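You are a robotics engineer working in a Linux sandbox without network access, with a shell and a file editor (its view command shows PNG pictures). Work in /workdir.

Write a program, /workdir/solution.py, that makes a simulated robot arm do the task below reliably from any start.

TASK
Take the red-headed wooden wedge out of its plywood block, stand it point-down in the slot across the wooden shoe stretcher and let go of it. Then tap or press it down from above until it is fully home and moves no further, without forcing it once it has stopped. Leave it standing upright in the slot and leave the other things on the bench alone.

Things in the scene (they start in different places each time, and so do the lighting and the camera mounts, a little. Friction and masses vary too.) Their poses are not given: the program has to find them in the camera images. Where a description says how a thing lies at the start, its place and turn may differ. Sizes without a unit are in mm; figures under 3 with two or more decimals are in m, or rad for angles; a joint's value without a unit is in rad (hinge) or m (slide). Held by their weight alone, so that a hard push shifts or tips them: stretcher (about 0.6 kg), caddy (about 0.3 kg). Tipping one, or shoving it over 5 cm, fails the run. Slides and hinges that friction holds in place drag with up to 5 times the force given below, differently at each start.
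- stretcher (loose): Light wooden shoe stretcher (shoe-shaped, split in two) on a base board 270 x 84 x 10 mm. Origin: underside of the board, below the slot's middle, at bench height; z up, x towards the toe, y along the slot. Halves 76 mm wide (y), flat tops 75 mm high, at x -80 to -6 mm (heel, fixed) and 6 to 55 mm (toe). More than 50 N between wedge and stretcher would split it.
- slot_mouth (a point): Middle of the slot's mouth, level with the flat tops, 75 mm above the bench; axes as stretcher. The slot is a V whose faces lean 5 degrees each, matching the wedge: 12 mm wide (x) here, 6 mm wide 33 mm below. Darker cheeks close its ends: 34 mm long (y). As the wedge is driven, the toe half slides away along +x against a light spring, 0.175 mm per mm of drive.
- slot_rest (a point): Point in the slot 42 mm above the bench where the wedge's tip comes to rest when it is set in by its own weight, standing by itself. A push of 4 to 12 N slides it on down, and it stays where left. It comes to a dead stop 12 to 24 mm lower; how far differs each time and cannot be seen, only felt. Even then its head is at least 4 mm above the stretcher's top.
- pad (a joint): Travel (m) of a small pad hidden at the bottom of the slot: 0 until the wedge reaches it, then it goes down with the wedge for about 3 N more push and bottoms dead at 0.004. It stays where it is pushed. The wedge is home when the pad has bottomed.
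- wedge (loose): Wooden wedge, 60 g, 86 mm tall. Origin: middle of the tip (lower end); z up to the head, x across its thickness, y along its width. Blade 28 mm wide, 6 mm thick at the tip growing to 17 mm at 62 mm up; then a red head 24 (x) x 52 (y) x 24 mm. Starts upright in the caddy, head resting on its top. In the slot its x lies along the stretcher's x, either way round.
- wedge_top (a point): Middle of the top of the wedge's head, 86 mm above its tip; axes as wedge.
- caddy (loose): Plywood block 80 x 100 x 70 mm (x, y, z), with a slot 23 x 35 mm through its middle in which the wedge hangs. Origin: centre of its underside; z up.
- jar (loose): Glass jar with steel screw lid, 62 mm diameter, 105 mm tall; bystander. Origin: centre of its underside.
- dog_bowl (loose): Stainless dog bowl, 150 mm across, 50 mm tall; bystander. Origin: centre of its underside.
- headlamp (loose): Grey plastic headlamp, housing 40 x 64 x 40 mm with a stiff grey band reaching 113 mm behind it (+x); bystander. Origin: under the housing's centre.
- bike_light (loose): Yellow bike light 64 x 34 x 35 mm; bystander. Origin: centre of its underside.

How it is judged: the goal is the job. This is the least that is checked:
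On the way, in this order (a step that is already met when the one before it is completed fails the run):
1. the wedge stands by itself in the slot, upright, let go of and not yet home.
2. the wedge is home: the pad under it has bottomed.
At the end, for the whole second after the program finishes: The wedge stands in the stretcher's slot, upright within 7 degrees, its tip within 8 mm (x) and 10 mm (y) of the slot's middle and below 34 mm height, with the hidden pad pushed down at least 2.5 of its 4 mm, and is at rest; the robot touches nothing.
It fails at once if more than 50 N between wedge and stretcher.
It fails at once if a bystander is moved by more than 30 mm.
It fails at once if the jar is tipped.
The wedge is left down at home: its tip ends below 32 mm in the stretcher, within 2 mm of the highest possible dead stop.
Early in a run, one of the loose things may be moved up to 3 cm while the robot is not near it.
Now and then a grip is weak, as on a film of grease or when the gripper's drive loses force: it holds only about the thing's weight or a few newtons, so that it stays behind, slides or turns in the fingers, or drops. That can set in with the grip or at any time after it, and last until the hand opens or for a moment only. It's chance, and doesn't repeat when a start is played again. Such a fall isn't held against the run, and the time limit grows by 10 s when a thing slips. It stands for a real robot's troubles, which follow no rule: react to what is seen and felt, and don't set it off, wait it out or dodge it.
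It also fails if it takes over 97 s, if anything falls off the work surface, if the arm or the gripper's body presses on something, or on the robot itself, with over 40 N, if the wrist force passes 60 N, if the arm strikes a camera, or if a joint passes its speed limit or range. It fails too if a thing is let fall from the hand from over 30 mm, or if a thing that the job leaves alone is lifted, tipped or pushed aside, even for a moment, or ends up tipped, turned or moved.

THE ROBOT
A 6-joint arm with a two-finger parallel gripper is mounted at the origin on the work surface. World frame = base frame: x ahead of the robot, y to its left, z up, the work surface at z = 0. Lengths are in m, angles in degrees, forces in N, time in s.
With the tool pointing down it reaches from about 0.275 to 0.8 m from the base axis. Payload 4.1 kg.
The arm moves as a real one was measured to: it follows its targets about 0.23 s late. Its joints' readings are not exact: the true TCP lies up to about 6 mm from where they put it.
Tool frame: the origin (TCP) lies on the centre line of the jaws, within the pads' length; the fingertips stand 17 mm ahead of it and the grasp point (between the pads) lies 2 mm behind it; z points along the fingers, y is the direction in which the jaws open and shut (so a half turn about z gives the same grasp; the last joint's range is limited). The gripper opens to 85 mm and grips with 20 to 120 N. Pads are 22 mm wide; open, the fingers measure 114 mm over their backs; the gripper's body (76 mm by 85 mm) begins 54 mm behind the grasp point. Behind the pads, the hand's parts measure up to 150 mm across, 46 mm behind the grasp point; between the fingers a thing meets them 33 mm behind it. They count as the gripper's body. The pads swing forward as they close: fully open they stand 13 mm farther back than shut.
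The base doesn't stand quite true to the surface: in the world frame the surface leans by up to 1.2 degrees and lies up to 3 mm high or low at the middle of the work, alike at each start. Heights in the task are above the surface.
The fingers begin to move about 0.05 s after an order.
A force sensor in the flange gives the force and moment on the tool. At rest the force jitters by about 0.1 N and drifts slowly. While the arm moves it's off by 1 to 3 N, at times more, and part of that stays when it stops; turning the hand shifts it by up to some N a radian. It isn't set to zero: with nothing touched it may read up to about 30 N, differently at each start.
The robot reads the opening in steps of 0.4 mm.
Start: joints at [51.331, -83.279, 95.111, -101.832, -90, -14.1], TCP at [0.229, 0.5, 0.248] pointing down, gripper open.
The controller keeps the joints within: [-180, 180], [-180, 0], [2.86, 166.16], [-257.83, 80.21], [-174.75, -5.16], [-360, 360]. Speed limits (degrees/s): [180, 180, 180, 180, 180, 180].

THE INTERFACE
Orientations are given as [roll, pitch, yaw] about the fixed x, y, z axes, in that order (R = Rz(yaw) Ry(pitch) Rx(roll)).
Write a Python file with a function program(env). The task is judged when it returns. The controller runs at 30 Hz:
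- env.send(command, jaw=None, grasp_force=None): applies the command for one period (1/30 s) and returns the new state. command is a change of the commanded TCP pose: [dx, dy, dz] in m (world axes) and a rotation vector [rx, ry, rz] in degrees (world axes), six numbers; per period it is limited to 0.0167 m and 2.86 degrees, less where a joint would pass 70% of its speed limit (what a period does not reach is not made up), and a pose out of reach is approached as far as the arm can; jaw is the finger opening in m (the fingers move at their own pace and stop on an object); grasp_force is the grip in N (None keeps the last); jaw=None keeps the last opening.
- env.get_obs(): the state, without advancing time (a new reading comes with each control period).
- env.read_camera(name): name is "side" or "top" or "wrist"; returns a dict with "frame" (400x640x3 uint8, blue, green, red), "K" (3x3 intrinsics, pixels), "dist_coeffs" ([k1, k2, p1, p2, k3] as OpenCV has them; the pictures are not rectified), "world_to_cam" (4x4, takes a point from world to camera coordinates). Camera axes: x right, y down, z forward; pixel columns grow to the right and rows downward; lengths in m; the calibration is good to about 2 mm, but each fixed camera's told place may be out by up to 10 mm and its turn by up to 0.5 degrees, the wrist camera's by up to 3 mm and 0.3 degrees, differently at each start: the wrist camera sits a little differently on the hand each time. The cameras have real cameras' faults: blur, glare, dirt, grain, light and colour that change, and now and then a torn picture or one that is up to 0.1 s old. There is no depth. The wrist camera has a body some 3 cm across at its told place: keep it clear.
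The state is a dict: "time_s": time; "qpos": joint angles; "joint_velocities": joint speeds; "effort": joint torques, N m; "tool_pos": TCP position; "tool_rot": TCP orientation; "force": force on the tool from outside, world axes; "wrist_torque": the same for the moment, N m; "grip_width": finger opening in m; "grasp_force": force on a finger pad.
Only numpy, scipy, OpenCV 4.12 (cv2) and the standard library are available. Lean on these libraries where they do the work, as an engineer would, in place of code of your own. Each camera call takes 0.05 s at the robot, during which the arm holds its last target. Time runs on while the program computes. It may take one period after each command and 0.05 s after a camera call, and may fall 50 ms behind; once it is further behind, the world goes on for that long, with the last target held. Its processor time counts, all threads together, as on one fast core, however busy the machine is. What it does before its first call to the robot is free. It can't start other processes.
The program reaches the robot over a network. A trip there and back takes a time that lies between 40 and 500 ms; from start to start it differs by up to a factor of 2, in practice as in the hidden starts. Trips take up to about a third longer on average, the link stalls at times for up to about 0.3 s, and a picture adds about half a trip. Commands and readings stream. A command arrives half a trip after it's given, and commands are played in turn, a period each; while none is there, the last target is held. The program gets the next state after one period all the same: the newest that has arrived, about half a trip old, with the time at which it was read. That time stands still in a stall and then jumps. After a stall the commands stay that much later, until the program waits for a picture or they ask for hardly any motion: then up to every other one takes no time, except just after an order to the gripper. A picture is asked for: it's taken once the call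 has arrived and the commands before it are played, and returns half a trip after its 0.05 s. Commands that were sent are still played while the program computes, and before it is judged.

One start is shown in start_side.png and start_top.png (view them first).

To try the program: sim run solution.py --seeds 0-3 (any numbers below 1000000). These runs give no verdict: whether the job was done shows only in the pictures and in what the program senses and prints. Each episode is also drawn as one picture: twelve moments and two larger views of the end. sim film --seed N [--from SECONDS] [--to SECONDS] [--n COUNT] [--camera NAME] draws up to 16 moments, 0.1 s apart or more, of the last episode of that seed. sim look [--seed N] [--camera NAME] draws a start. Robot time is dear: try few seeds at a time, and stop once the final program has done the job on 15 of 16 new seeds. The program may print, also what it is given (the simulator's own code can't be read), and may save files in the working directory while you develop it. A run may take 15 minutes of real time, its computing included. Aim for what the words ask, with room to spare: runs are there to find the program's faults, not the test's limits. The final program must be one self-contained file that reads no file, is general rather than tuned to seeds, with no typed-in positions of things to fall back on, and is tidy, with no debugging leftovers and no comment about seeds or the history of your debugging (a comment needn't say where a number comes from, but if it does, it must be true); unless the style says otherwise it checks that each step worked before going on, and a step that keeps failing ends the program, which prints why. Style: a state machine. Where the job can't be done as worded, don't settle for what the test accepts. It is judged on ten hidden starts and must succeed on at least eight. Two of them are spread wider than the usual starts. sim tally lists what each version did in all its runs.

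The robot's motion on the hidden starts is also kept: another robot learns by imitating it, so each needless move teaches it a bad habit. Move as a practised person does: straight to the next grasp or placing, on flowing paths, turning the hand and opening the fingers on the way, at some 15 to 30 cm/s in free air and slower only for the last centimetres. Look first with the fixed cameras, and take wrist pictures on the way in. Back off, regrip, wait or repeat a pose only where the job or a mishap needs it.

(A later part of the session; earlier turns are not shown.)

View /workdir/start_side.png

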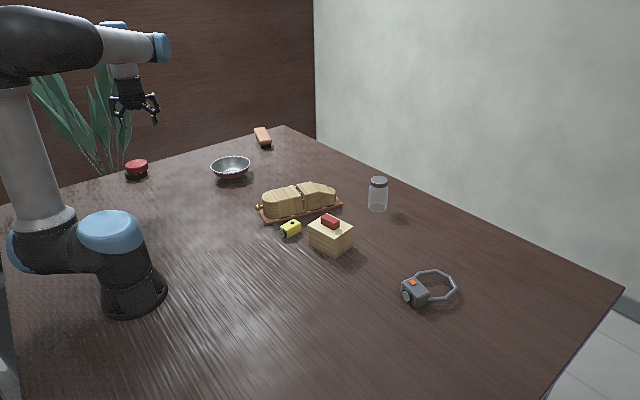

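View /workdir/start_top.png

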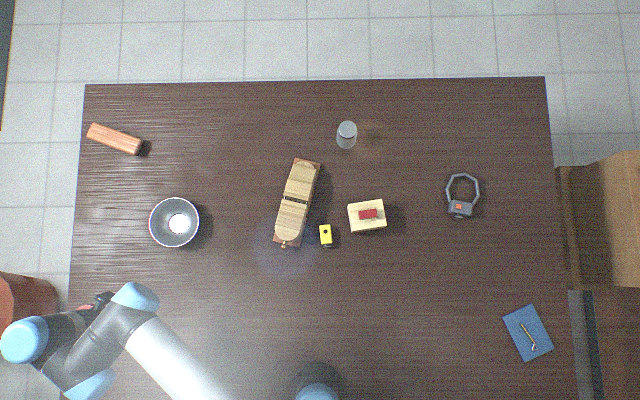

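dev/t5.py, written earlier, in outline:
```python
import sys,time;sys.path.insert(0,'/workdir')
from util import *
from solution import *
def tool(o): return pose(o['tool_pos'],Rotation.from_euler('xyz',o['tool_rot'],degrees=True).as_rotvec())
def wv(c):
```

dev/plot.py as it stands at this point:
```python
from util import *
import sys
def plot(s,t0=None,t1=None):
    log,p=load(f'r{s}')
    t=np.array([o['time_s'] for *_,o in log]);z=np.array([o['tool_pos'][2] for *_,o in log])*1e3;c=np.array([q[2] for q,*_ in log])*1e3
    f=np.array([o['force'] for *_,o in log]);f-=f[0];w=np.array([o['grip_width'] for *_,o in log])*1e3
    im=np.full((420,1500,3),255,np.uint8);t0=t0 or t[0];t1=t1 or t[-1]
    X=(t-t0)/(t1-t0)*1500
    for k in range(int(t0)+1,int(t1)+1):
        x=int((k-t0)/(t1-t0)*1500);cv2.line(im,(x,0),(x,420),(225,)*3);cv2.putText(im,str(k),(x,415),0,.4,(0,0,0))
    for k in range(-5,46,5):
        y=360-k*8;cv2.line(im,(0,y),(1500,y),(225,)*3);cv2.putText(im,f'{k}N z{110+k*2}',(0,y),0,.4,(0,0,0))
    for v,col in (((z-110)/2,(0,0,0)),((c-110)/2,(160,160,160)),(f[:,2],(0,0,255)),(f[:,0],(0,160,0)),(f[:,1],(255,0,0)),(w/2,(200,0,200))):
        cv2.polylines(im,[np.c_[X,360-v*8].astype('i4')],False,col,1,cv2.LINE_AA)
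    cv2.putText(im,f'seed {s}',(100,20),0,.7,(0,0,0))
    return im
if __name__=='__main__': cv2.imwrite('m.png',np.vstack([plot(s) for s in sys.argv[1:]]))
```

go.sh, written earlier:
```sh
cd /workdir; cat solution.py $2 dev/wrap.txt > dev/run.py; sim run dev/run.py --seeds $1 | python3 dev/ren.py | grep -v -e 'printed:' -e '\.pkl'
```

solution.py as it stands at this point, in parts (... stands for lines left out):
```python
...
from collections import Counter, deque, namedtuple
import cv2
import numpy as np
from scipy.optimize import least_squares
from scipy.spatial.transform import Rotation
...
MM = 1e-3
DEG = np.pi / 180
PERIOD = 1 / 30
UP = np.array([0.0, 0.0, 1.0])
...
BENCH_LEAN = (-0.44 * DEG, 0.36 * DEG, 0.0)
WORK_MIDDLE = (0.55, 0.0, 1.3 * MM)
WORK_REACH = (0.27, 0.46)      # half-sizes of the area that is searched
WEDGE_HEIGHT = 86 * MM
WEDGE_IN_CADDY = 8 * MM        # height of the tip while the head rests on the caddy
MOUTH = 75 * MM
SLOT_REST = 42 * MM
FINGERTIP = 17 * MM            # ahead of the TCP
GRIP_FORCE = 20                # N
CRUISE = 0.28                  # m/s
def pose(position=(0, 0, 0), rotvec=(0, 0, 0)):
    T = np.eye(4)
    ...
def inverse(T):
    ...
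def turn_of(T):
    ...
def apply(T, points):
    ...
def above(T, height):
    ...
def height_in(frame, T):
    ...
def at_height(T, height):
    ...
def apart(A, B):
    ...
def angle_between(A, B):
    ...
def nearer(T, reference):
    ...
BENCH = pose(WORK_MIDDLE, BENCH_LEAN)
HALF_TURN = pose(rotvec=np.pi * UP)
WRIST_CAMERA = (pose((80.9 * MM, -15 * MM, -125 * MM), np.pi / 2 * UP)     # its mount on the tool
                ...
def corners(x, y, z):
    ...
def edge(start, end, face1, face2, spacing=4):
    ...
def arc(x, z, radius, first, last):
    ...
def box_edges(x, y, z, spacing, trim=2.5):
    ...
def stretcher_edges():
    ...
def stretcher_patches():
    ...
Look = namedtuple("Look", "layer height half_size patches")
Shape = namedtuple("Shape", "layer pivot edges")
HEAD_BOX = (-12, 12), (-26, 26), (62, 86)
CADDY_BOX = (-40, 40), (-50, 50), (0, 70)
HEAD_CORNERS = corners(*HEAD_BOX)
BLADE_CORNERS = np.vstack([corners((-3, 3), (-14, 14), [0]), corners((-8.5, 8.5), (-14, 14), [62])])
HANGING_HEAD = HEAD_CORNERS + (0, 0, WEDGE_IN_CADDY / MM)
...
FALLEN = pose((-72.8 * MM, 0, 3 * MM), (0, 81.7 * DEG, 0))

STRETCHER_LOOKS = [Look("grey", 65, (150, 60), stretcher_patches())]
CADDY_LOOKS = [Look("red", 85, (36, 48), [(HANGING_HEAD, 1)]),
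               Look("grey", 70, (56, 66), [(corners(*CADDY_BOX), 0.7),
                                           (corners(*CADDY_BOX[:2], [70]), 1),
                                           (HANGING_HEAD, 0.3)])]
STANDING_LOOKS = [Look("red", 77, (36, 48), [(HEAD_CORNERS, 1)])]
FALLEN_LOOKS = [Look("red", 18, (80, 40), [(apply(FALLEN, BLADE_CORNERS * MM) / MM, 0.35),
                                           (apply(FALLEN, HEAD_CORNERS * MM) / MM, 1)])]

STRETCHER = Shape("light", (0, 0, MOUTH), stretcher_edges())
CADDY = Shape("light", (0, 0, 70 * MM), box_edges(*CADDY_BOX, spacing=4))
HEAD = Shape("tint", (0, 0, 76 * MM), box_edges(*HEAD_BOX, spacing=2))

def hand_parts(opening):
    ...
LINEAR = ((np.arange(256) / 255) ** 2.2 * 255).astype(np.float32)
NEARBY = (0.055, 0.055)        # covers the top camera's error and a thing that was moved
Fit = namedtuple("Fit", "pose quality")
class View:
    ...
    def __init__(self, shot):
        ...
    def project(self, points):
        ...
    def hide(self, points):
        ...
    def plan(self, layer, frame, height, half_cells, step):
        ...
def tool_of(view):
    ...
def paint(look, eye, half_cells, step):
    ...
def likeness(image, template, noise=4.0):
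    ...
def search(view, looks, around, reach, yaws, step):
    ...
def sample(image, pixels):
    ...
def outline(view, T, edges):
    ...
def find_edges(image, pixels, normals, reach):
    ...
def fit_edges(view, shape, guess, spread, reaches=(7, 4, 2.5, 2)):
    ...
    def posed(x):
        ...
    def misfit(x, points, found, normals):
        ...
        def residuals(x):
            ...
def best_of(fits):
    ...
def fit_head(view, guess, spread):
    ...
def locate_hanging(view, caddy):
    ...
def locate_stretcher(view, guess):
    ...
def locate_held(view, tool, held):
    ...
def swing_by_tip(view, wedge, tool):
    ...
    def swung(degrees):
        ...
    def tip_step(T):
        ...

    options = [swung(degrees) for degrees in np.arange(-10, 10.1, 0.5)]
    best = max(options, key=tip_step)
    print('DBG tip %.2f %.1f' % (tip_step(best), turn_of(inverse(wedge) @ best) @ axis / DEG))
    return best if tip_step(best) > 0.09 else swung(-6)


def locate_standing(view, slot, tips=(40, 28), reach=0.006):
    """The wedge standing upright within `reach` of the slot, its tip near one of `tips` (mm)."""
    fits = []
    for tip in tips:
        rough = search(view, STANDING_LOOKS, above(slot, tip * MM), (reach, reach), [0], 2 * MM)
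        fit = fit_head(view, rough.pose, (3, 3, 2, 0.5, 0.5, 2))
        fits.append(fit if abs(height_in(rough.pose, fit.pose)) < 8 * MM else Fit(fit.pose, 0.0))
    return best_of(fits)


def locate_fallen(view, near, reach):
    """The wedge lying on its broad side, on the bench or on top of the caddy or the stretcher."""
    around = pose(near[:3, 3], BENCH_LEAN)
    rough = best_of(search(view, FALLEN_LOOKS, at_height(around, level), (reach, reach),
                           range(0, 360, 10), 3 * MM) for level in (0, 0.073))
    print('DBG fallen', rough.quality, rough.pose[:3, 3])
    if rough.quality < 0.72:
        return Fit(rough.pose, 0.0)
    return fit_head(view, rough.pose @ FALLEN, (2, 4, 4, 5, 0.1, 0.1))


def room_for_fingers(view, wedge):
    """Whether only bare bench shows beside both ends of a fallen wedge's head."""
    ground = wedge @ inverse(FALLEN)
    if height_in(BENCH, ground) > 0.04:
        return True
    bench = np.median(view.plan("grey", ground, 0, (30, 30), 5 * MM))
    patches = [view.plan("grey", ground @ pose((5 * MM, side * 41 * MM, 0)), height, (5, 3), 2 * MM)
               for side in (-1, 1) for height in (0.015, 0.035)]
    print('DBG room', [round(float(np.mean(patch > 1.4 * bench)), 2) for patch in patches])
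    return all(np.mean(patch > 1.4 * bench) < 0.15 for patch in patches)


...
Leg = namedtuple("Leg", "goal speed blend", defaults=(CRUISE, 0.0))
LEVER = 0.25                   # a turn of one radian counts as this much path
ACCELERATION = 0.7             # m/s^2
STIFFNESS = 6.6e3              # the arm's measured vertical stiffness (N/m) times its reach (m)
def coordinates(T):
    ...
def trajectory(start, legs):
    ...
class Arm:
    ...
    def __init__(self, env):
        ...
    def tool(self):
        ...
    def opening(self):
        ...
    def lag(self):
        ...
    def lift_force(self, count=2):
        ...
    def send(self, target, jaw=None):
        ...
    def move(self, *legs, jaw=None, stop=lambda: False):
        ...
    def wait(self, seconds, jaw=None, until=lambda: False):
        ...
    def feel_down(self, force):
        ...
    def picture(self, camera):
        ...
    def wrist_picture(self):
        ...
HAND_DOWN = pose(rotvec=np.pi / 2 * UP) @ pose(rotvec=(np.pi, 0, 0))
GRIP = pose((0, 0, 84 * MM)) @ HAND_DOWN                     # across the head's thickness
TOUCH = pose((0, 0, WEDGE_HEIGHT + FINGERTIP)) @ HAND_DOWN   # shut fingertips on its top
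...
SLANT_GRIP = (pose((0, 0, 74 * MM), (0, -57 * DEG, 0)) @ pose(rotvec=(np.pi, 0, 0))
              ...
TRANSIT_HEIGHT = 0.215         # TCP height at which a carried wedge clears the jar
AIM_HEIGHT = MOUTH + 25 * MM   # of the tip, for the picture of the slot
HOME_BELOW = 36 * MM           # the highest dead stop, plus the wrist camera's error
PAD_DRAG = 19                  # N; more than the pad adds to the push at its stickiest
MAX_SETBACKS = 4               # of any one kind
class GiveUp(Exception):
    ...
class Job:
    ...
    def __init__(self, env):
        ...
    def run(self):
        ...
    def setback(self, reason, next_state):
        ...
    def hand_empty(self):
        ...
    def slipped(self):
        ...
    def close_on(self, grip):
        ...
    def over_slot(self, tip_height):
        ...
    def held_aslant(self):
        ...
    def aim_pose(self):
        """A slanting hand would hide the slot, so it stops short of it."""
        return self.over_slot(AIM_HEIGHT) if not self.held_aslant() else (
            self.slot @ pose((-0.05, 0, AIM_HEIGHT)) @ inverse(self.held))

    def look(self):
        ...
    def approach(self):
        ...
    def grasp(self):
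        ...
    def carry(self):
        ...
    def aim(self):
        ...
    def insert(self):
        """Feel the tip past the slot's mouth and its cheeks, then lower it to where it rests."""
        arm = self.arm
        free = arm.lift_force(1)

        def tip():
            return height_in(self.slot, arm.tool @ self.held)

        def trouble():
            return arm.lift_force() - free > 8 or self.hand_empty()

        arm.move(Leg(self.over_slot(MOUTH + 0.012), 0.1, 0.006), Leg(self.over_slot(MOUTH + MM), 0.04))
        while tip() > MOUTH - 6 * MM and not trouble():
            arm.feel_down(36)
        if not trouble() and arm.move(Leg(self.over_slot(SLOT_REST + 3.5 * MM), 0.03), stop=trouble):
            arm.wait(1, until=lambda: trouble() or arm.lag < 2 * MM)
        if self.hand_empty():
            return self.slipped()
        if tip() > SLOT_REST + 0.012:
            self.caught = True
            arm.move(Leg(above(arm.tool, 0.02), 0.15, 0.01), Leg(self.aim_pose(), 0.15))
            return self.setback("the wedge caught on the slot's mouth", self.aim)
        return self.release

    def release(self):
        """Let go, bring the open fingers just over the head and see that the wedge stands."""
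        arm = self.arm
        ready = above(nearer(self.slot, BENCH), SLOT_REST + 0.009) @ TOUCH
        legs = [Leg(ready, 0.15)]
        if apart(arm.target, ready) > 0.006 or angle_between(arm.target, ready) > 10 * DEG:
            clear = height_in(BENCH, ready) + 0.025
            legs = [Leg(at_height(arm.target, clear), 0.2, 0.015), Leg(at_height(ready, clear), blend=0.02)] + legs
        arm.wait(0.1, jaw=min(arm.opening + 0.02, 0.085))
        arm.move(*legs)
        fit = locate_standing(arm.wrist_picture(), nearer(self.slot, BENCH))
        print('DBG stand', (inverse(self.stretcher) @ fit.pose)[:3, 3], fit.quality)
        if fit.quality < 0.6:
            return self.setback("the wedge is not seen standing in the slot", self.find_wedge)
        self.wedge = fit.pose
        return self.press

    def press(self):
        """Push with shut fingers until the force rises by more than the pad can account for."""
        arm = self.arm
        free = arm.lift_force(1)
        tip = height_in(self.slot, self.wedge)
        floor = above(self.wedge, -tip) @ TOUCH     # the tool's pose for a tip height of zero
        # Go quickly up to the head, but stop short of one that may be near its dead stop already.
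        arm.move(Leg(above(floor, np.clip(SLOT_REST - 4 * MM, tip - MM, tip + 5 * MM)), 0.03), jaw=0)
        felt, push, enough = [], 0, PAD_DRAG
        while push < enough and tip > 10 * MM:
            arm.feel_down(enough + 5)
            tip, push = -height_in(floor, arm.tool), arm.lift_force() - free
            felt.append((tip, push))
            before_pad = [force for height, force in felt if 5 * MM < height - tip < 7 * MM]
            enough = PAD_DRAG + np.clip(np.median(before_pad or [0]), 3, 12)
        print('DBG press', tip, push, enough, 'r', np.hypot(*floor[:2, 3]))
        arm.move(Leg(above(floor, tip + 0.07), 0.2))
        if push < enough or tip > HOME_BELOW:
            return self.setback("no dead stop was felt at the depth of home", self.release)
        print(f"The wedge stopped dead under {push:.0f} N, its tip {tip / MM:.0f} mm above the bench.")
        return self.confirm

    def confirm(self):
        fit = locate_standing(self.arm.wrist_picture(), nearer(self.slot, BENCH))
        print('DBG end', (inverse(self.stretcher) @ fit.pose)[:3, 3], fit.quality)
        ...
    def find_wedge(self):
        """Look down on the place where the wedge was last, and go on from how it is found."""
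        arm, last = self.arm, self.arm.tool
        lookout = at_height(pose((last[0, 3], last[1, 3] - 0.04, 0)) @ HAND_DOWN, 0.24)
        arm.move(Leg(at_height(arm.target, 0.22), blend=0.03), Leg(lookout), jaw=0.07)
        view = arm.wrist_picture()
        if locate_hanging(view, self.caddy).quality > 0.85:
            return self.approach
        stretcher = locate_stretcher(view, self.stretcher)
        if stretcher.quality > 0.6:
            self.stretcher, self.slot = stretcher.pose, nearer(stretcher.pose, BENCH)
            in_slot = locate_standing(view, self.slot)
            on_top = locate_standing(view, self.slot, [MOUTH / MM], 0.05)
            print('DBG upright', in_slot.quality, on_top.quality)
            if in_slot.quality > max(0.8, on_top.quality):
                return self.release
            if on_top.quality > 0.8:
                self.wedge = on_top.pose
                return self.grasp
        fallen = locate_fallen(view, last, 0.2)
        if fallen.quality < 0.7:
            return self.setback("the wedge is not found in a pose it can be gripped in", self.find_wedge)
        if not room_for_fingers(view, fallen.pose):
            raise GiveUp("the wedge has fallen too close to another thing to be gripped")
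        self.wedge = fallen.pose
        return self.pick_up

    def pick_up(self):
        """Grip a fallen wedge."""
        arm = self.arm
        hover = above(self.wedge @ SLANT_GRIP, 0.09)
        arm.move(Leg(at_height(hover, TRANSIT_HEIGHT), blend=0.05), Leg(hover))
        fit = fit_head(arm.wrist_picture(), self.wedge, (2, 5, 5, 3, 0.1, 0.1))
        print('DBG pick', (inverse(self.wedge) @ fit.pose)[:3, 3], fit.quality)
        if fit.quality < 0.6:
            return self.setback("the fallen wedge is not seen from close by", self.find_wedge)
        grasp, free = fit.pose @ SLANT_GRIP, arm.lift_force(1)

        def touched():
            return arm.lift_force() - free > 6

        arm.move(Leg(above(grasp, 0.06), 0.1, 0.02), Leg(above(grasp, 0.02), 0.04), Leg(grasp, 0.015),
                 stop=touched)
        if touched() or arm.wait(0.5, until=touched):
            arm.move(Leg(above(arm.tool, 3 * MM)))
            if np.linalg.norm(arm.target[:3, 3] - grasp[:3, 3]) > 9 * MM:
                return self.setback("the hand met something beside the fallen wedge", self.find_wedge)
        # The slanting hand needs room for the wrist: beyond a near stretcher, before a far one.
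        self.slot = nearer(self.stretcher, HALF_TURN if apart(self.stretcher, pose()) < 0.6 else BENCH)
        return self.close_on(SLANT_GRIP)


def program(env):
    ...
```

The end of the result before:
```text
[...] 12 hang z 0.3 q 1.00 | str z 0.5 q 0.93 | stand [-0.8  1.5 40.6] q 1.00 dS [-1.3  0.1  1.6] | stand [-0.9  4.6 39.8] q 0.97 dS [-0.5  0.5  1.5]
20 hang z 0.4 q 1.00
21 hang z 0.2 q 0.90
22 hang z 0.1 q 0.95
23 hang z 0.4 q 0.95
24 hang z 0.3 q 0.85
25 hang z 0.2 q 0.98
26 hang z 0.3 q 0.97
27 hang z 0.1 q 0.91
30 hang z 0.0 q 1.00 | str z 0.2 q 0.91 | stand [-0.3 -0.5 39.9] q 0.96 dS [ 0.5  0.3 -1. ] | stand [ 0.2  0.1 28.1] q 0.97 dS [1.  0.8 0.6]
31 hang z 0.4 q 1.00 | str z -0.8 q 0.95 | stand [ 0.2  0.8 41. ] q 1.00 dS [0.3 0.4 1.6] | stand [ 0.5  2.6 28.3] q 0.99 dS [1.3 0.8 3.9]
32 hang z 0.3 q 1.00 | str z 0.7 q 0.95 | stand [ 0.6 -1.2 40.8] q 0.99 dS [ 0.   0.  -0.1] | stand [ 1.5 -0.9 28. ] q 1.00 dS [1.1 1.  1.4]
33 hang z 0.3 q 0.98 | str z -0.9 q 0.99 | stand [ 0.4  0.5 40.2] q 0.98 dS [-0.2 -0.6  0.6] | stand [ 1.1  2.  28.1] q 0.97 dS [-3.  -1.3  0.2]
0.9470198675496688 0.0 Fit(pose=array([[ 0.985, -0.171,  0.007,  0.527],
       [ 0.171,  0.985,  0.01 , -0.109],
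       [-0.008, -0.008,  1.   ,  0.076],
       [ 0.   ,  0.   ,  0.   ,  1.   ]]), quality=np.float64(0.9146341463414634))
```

```bash
cd /workdir; python3 - <<'E'
s=open('solution.py').read()
def rep(a,b,n=1):
    global s
    assert a in s,a
    s=s.replace(a,b,n)
def between(a,b,new):
    global s
    i=s.index(a);j=s.index(b,i) if b else len(s)
    s=s[:i]+new+s[j:]
between('def locate_standing','def locate_fallen','''def locate_standing(view, slot, tip, reach=0.008):
    """The wedge standing upright within `reach` of the slot, with its tip at about this height."""
    rough = search(view, STANDING_LOOKS, above(slot, tip), (reach, reach), [0], 2 * MM)
    return fit_head(view, rough.pose, (3, 3, 2, 0.5, 0.5, 2))


''')
rep("tip() > SLOT_REST + 0.012","tip() > SLOT_REST + 7 * MM")
rep("fit = locate_standing(arm.wrist_picture(), nearer(self.slot, BENCH))","fit = locate_standing(arm.wrist_picture(), nearer(self.slot, BENCH), SLOT_REST)")
rep('''        # Go quickly up to the head, but stop short of one that may be near its dead stop already.
        arm.move(Leg(above(floor, np.clip(SLOT_REST - 4 * MM, tip - MM, tip + 5 * MM)), 0.03), jaw=0)
''','''        arm.move(Leg(above(floor, max(tip, SLOT_REST) - 4 * MM), 0.03), jaw=0)
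''')
rep('''        return self.confirm

    def confirm(self):
        fit = locate_standing(self.arm.wrist_picture(), nearer(self.slot, BENCH))
''','''        self.wedge = above(self.slot, tip)
        return self.confirm

    def confirm(self):
        fit = locate_standing(self.arm.wrist_picture(), self.slot, height_in(self.slot, self.wedge))
''')
rep("locate_standing(view, self.slot)","locate_standing(view, self.slot, SLOT_REST)")
rep("[MOUTH / MM], 0.05","MOUTH, 0.05")
open('solution.py','w').write(s)
E
bash dev/go.sh 23,28,29,34 dev/drop.txt | grep -v -e block -e look
```

```text
seed 23: stopped at 23.34 s: the arm or the gripper's body pressed on something with over 40 N (gripper body on stretcher_c2) (23.34 s, 1.15 s of it while the program computed)
  peaks (forces smoothed over 0.04 s; joint_speed as a share of its limit): {'wrist_N': 58.69, 'joint_speed': 0.3}
    DBG wedge [ 0.47899853 -0.24794713  0.01211234] 0.9512195121951219
    drop at 58
    At 8.6 s the wedge slipped out of the fingers.
    DBG upright 0.0 0.0
    DBG fallen 0.70591503 [0.525153   0.11423483 0.00057883]
    At 10.5 s the wedge is not found in a pose it can be gripped in.
    DBG upright 0.0 0.0
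    DBG fallen 0.7097011 [5.29902913e-01 1.18682545e-01 5.14831439e-04]
    At 12.0 s the wedge is not found in a pose it can be gripped in.
    DBG upright 0.0 0.0
    DBG fallen 0.7334976 [0.52645773 0.11829209 0.00053948]
    DBG room [0.0, 0.0, 0.0, 0.0]
    DBG pick [-0.00010852  0.00464333 -0.00132833] 0.6951219512195121
    At 17.5 s the hand met something beside the fallen wedge.
    DBG upright 0.0 0.0
    DBG fallen 0.78486043 [5.31843615e-01 1.16971966e-01 5.15773985e-04]
    DBG room [0.0, 0.0, 0.0, 0.0]
    DBG pick [-0.00079761  0.00335867  0.0012633 ] 0.8292682926829268
seed 28: ran (24.27 s, 1.18 s of it while the program computed)
  peaks (forces smoothed over 0.04 s; joint_speed as a share of its limit): {'wrist_N': 6.98, 'joint_speed': 0.36}
    DBG wedge [ 0.58025743 -0.1984538   0.01084275] 1.0
    drop at 40
    At 8.8 s the wedge slipped out of the fingers.
    DBG fallen 0.73081154 [ 0.62388724 -0.0793544   0.00144516]
    DBG room [0.0, 0.0, 0.0, 0.0]
    DBG pick [-3.46944695e-18  1.11022302e-16  0.00000000e+00] 0.0
    At 13.4 s the fallen wedge is not seen from close by.
    DBG fallen 0.66284156 [ 0.62411592 -0.08009485  0.00144941]
    At 16.0 s the wedge is not found in a pose it can be gripped in.
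    DBG fallen 0.6837772 [ 0.62314194 -0.08003907  0.0014551 ]
    At 17.6 s the wedge is not found in a pose it can be gripped in.
    DBG fallen 0.57202953 [ 0.61911242 -0.07450323  0.0014379 ]
    At 19.2 s the wedge is not found in a pose it can be gripped in.
    DBG fallen 0.65104336 [ 0.62128683 -0.07977435  0.00146472]
    At 20.9 s the wedge is not found in a pose it can be gripped in.
    DBG fallen 0.6898162 [ 0.62370142 -0.07986265  0.00145023]
    Giving up: the wedge is not found in a pose it can be gripped in.
seed 29: ran (17.48 s, 1.21 s of it while the program computed)
  peaks (forces smoothed over 0.04 s; joint_speed as a share of its limit): {'wrist_N': 6.85, 'joint_speed': 0.29}
    DBG wedge [ 0.46601116 -0.34166847  0.01282282] 0.9878048780487805
    drop at 43
    At 8.1 s the wedge slipped out of the fingers.
    DBG fallen 0.6467785 [ 0.40604659 -0.0912371   0.00290519]
    At 10.0 s the wedge is not found in a pose it can be gripped in.
    DBG fallen 0.65670663 [ 0.40497145 -0.09096405  0.00290985]
    At 11.4 s the wedge is not found in a pose it can be gripped in.
    DBG fallen 0.6646604 [ 0.404092   -0.08847175  0.00289623]
    At 12.9 s the wedge is not found in a pose it can be gripped in.
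    DBG fallen 0.66878146 [ 0.40468281 -0.08831976  0.00289135]
    At 14.5 s the wedge is not found in a pose it can be gripped in.
    DBG fallen 0.900848 [ 0.40488436 -0.08938486  0.00289827]
    Giving up: the wedge is not found in a pose it can be gripped in.
seed 34: ran (46.38 s, 0.73 s of it while the program computed)
  peaks (forces smoothed over 0.04 s; joint_speed as a share of its limit): {'wrist_N': 27.29, 'joint_speed': 0.41}
    DBG wedge [ 0.44535722 -0.17149817  0.0117133 ] 1.0
    drop at 79
    At 10.0 s the wedge slipped out of the fingers.
    DBG upright 0.0 0.0
    DBG fallen 0.7597048 [0.29363288 0.21441778 0.07426778]
    DBG pick [-0.00241265 -0.00444684 -0.00610324] 0.9024390243902439
    DBG held [-6.44523356e-02  4.47044347e-05  5.03102783e-02] 0.7954545454545454 str [ 3.60633253e-01  2.53654245e-01 -2.11538207e-07] 1.0
    At 25.4 s the wedge caught on the slot's mouth.
    DBG tip 0.50 -8.0
    DBG held [-6.94922025e-02  4.07542404e-05  4.11284216e-02] 0.8863636363636364 str [ 0.36009339  0.25356349 -0.00038405] 1.0
    At 30.1 s the wedge caught on the slot's mouth.
    DBG tip 0.60 7.0
    DBG held [-6.44982529e-02  2.57308148e-05  4.93262646e-02] 0.7674418604651163 str [ 0.35921474  0.2535817  -0.0008391 ] 1.0
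    DBG stand [ 0.0001674  -0.00227023  0.04234458] 0.926829268292683
    DBG press 0.032765434773785324 22.042681869632073 22.0 r 0.4395192104139535
    The wedge stopped dead under 22 N, its tip 33 mm above the bench.
    DBG end [ 0.00049134 -0.00227548  0.03321473] 0.984375
    It stands in the slot: done.
seed 23 drawn, picture: /workdir/pics/film_56_23.png
seed 28 drawn, picture: /workdir/pics/film_56_28.png
seed 29 drawn, picture: /workdir/pics/film_56_29.png
seed 34 drawn, picture: /workdir/pics/film_56_34.png
4 run
```

```bash
cd /workdir/dev; cat > t13.py <<'E'
from t5 import *
ims=[]
for s,i in ((23,2),(23,5),(23,7),(28,2),(28,3),(29,2),(29,6),(34,2),(34,3),(34,4),(34,5),(34,7)):
    log,p=load(f'r{s}');v=wv(p[i]);fits=[]
    if s==34 and i in(4,5): fits=[(locate_held(v,tool_of(v),inverse(SLANT_GRIP)).pose,HEAD)]
    ims.append(draw(p[i],v,fits,(210,90,450,340),2))
cv2.imwrite('m.png',grid(ims,4))
E
python3 t13.py >/dev/null; python3 - <<'E'
import plot,cv2
cv2.imwrite('m2.png',plot.plot(34))
E
```

View /workdir/dev/m.png

View /workdir/dev/m2.png

View /workdir/pics/film_56_34.png

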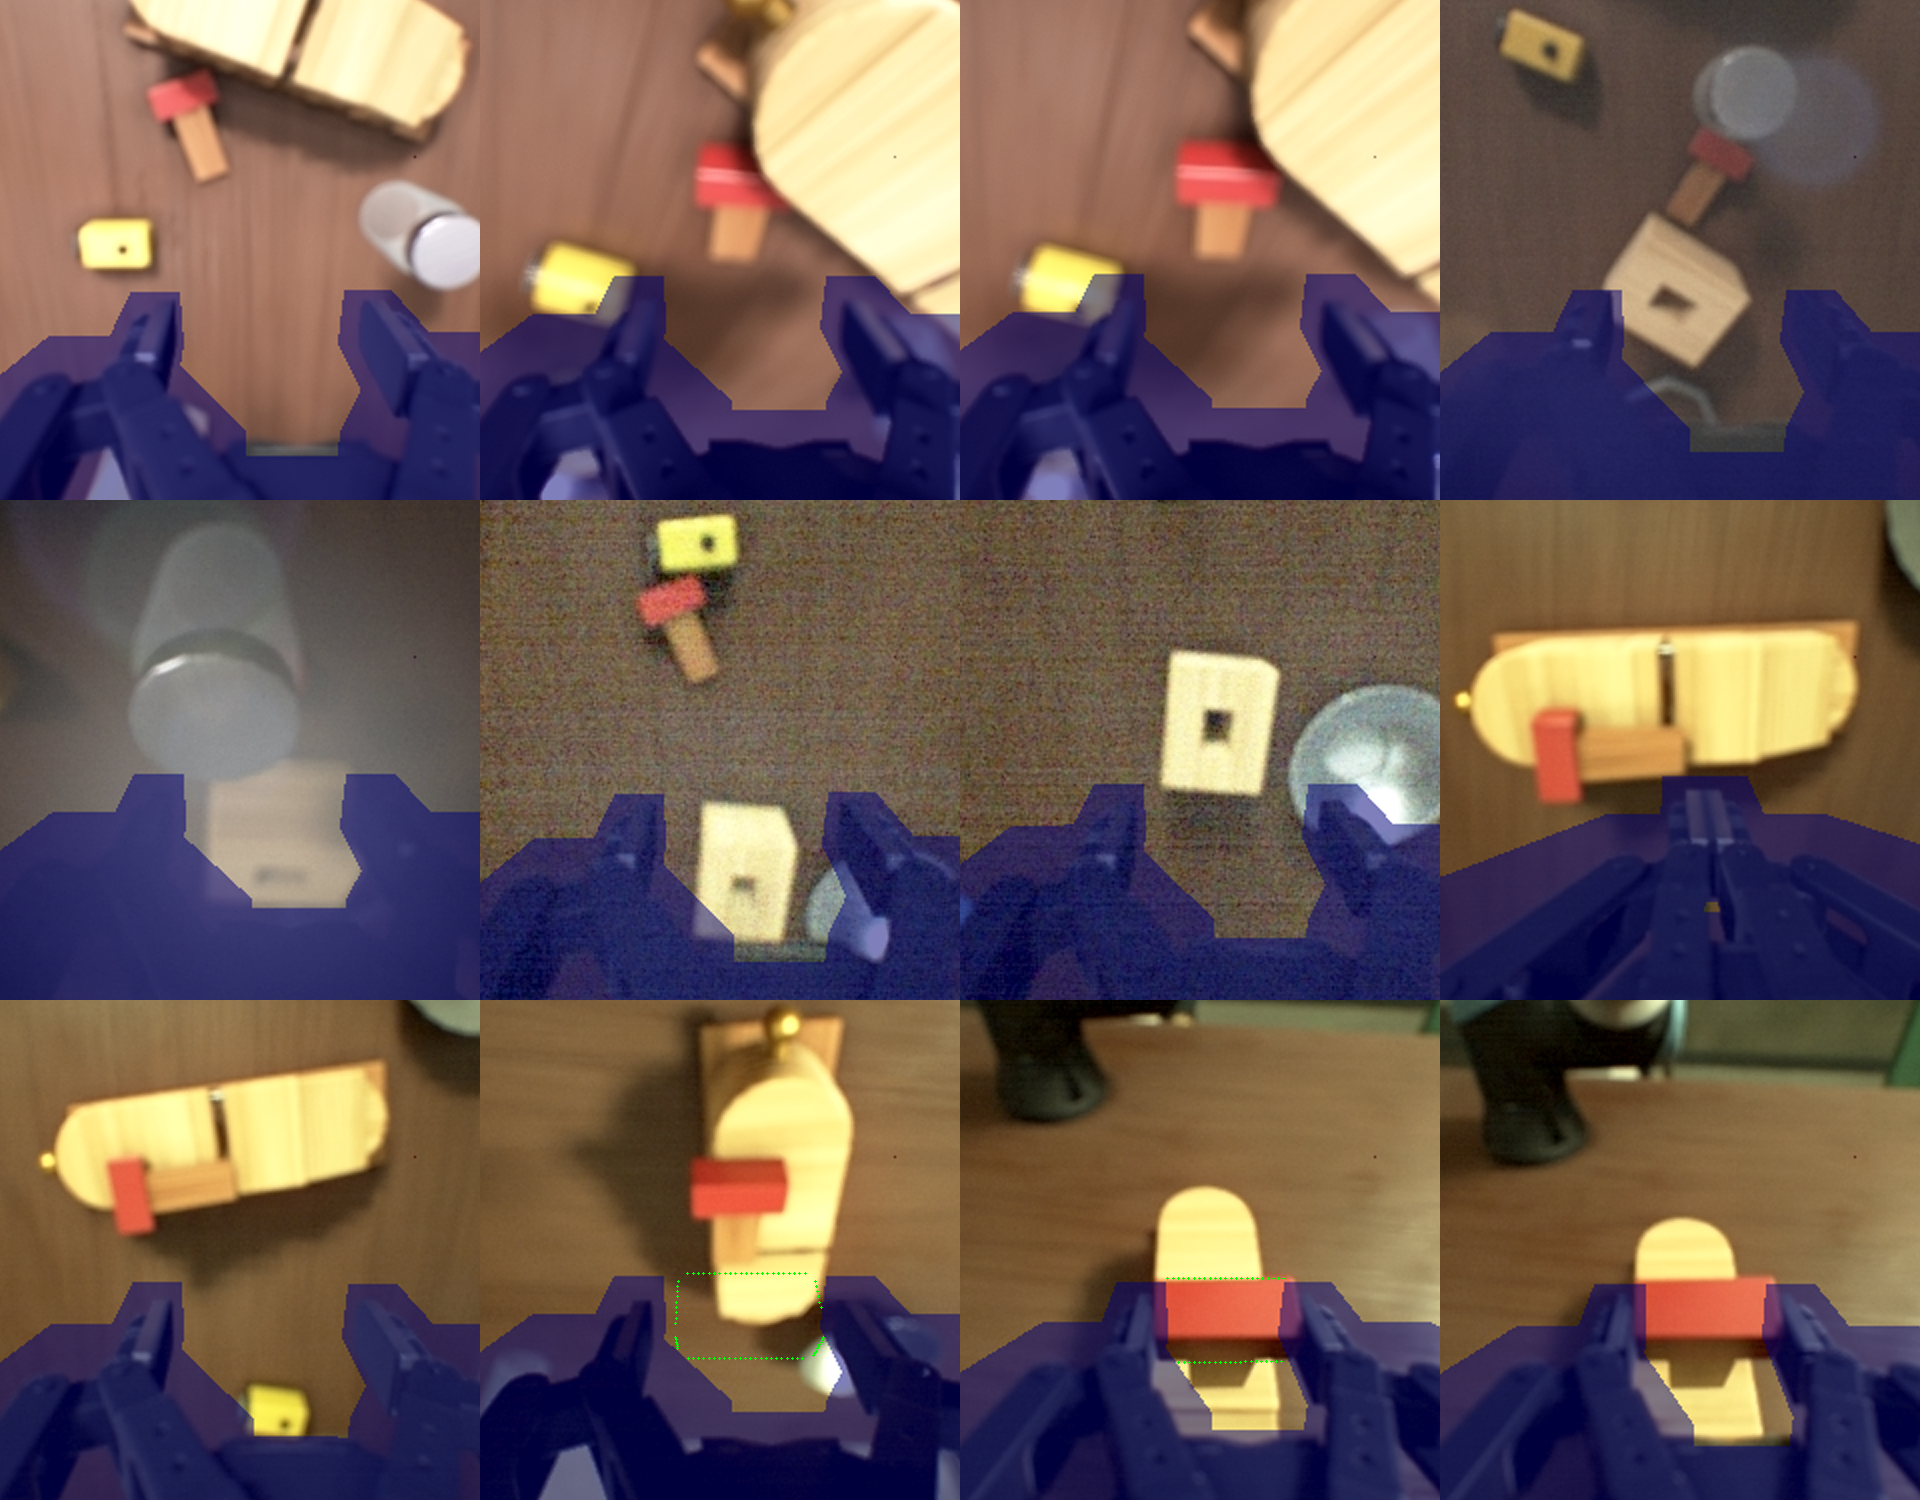

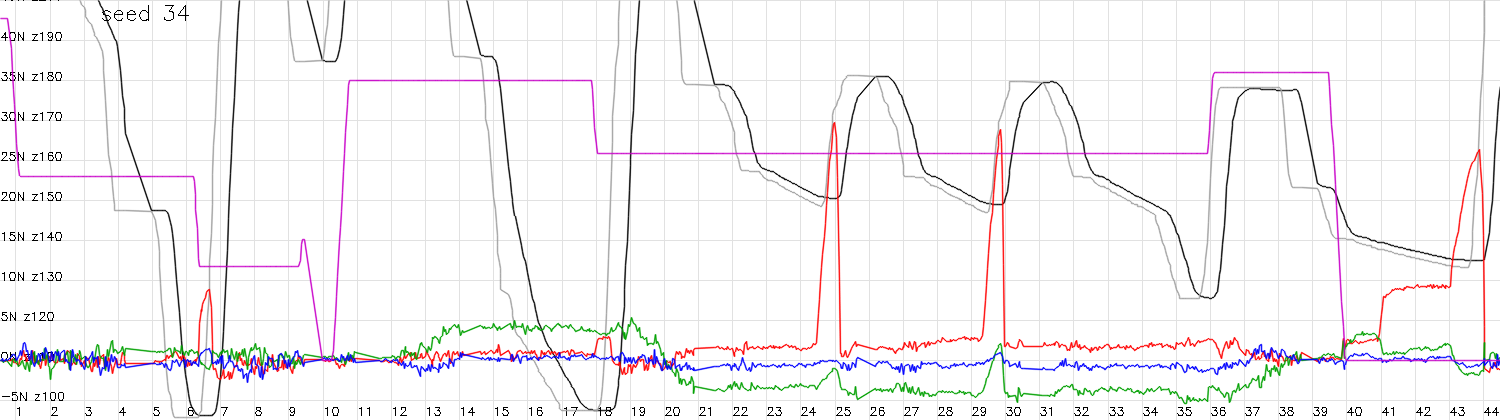

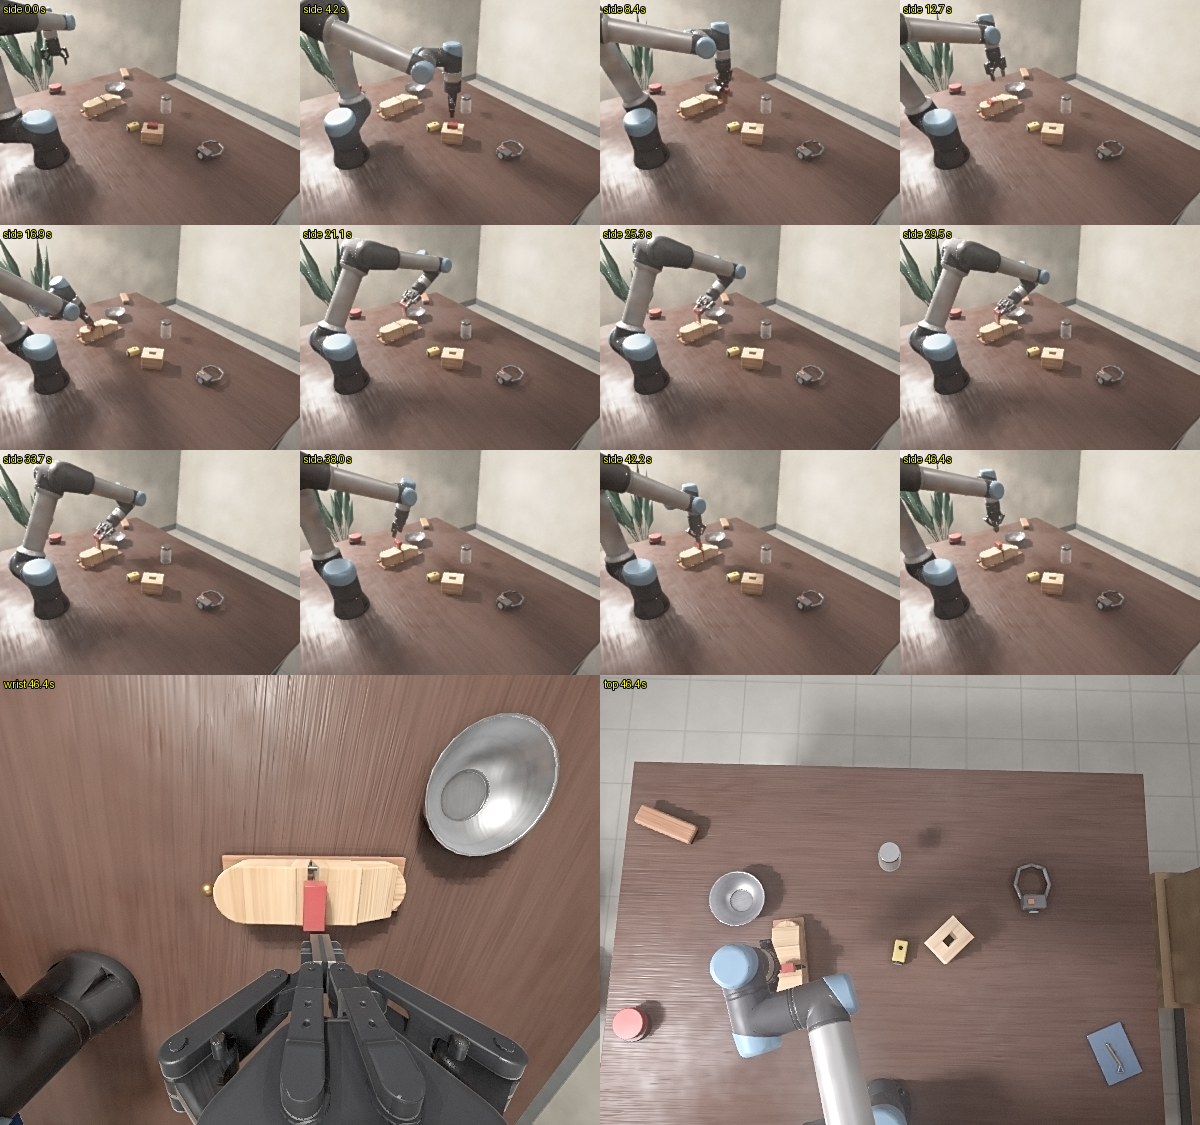

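```bash
cd /workdir; python3 - <<'E'
s=open('solution.py').read()
def rep(a,b,n=1):
    global s
    assert a in s,a
    s=s.replace(a,b,n)
def between(a,b,new):
    global s
    i=s.index(a);j=s.index(b,i) if b else len(s)
    s=s[:i]+new+s[j:]
between('def room_for_fingers','# ------','''def room_for_hand(view, wedge):
    """Whether only bare bench shows beside a fallen wedge's head and behind it."""
    ground = wedge @ inverse(FALLEN)
    if height_in(BENCH, ground) > 0.04:
        return True
    bench = np.median(view.plan("grey", ground, 0, (30, 30), 5 * MM))
    # The middle of each patch in the ground's frame, and its half-sizes, in mm.
    patches = [((5, side * 42, 20), (12, 7)) for side in (-1, 1)]
    patches += [((20, side * 55, 70), (22, 17)) for side in (-1, 1)]
    patches += [((55, 0, 70), (25, 40)), ((115, 0, 100), (35, 30))]
    taken = [np.mean(view.plan("grey", ground @ pose(np.array(middle) * MM), 0, half, MM) > 1.35 * bench)
             for middle, half in patches]
    print('DBG room', np.round(taken, 2))
    return max(taken) < 0.12


''')
rep("room_for_fingers","room_for_hand")
between("        grasp, free = fit.pose @ SLANT_GRIP","        # The slanting hand needs",'''        grasp, free = fit.pose @ SLANT_GRIP, arm.lift_force(1)
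        arm.move(Leg(above(grasp, 0.06), 0.1, 0.02), Leg(above(grasp, 0.015), 0.05))
        while height_in(grasp, arm.target) < 0 and arm.lift_force() - free < 8:
            arm.feel_down(25)
        if arm.lift_force() - free >= 8:
            arm.move(Leg(above(arm.tool, 2 * MM)))
            if arm.target[2, 3] - grasp[2, 3] > 8 * MM:
                raise GiveUp("the hand met something beside the fallen wedge")
        arm.wait(0.3)
''')
rep("height_in(grasp, arm.target) < 0 and","arm.target[2, 3] > grasp[2, 3] and")
rep("pose((-0.05, 0, AIM_HEIGHT))","pose((-0.09, 0, AIM_HEIGHT))")
rep('''FALLEN_LOOKS = [Look("red"''','''FALLEN_LOOKS = [Look("tint"''')
open('solution.py','w').write(s)
E
cd dev; cat > t14.py <<'E'
from t5 import *
import solution
for s,i,what in ((21,2,'flat tight'),(24,2,'edge'),(25,2,'top'),(26,2,'flat tight'),(27,2,'edge'),(23,2,'flat tight'),(28,2,'flat jar'),(29,2,'flat light'),(34,3,'top'),(20,2,'caddy'),(22,5,'upright')):
    log,p=load(f'r{s}');v=wv(p[i]);T=tool_of(v)@pose((.04,0,0));out=[]
    v.layers['pos']=np.maximum(v.layers['red'],0)
    for L in ('red','tint','pos'):
        out.append(best_of(search(v,[FALLEN_LOOKS[0]._replace(layer=L)],at_height(pose(T[:3,3],BENCH_LEAN),l),(.2,.2),range(0,360,10),.003) for l in (0,.073)))
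    f=fit_head(v,out[2].pose@FALLEN,(2,4,4,5,.1,.1))
    print(s,what,[round(float(o.quality),2) for o in out],'fit %.2f'%f.quality,room_for_hand(v,f.pose))
E
python3 t14.py
```

```text
DBG room [0.   0.   0.49 0.7  0.06 0.  ]
21 flat tight [0.86, 0.87, 0.86] fit 0.95 False
DBG room [0.55 0.   0.18 0.08 0.12 0.  ]
24 edge [0.59, 0.62, 0.83] fit 0.70 False
25 top [0.8, 0.81, 0.87] fit 0.65 True
DBG room [0.75 0.   0.71 0.49 0.16 0.  ]
26 flat tight [0.7, 0.7, 0.54] fit 0.87 False
DBG room [0.32 0.8  0.08 1.   0.15 0.  ]
27 edge [0.68, 0.71, 0.72] fit 0.66 False
DBG room [0.06 0.   0.87 0.   0.5  0.08]
23 flat tight [0.7, 0.72, 0.85] fit 1.00 False
DBG room [0.   0.   0.   0.09 0.61 0.01]
28 flat jar [0.73, 0.77, 0.83] fit 0.96 False
DBG room [0.36 0.   0.49 0.   0.1  0.  ]
29 flat light [0.65, 0.76, 0.89] fit 0.74 False
34 top [0.76, 0.8, 0.92] fit 1.00 True
DBG room [0.98 1.   0.3  0.55 0.2  0.  ]
20 caddy [0.61, 0.73, 0.86] fit 0.89 False
22 upright [0.76, 0.76, 0.8] fit 0.83 True
```

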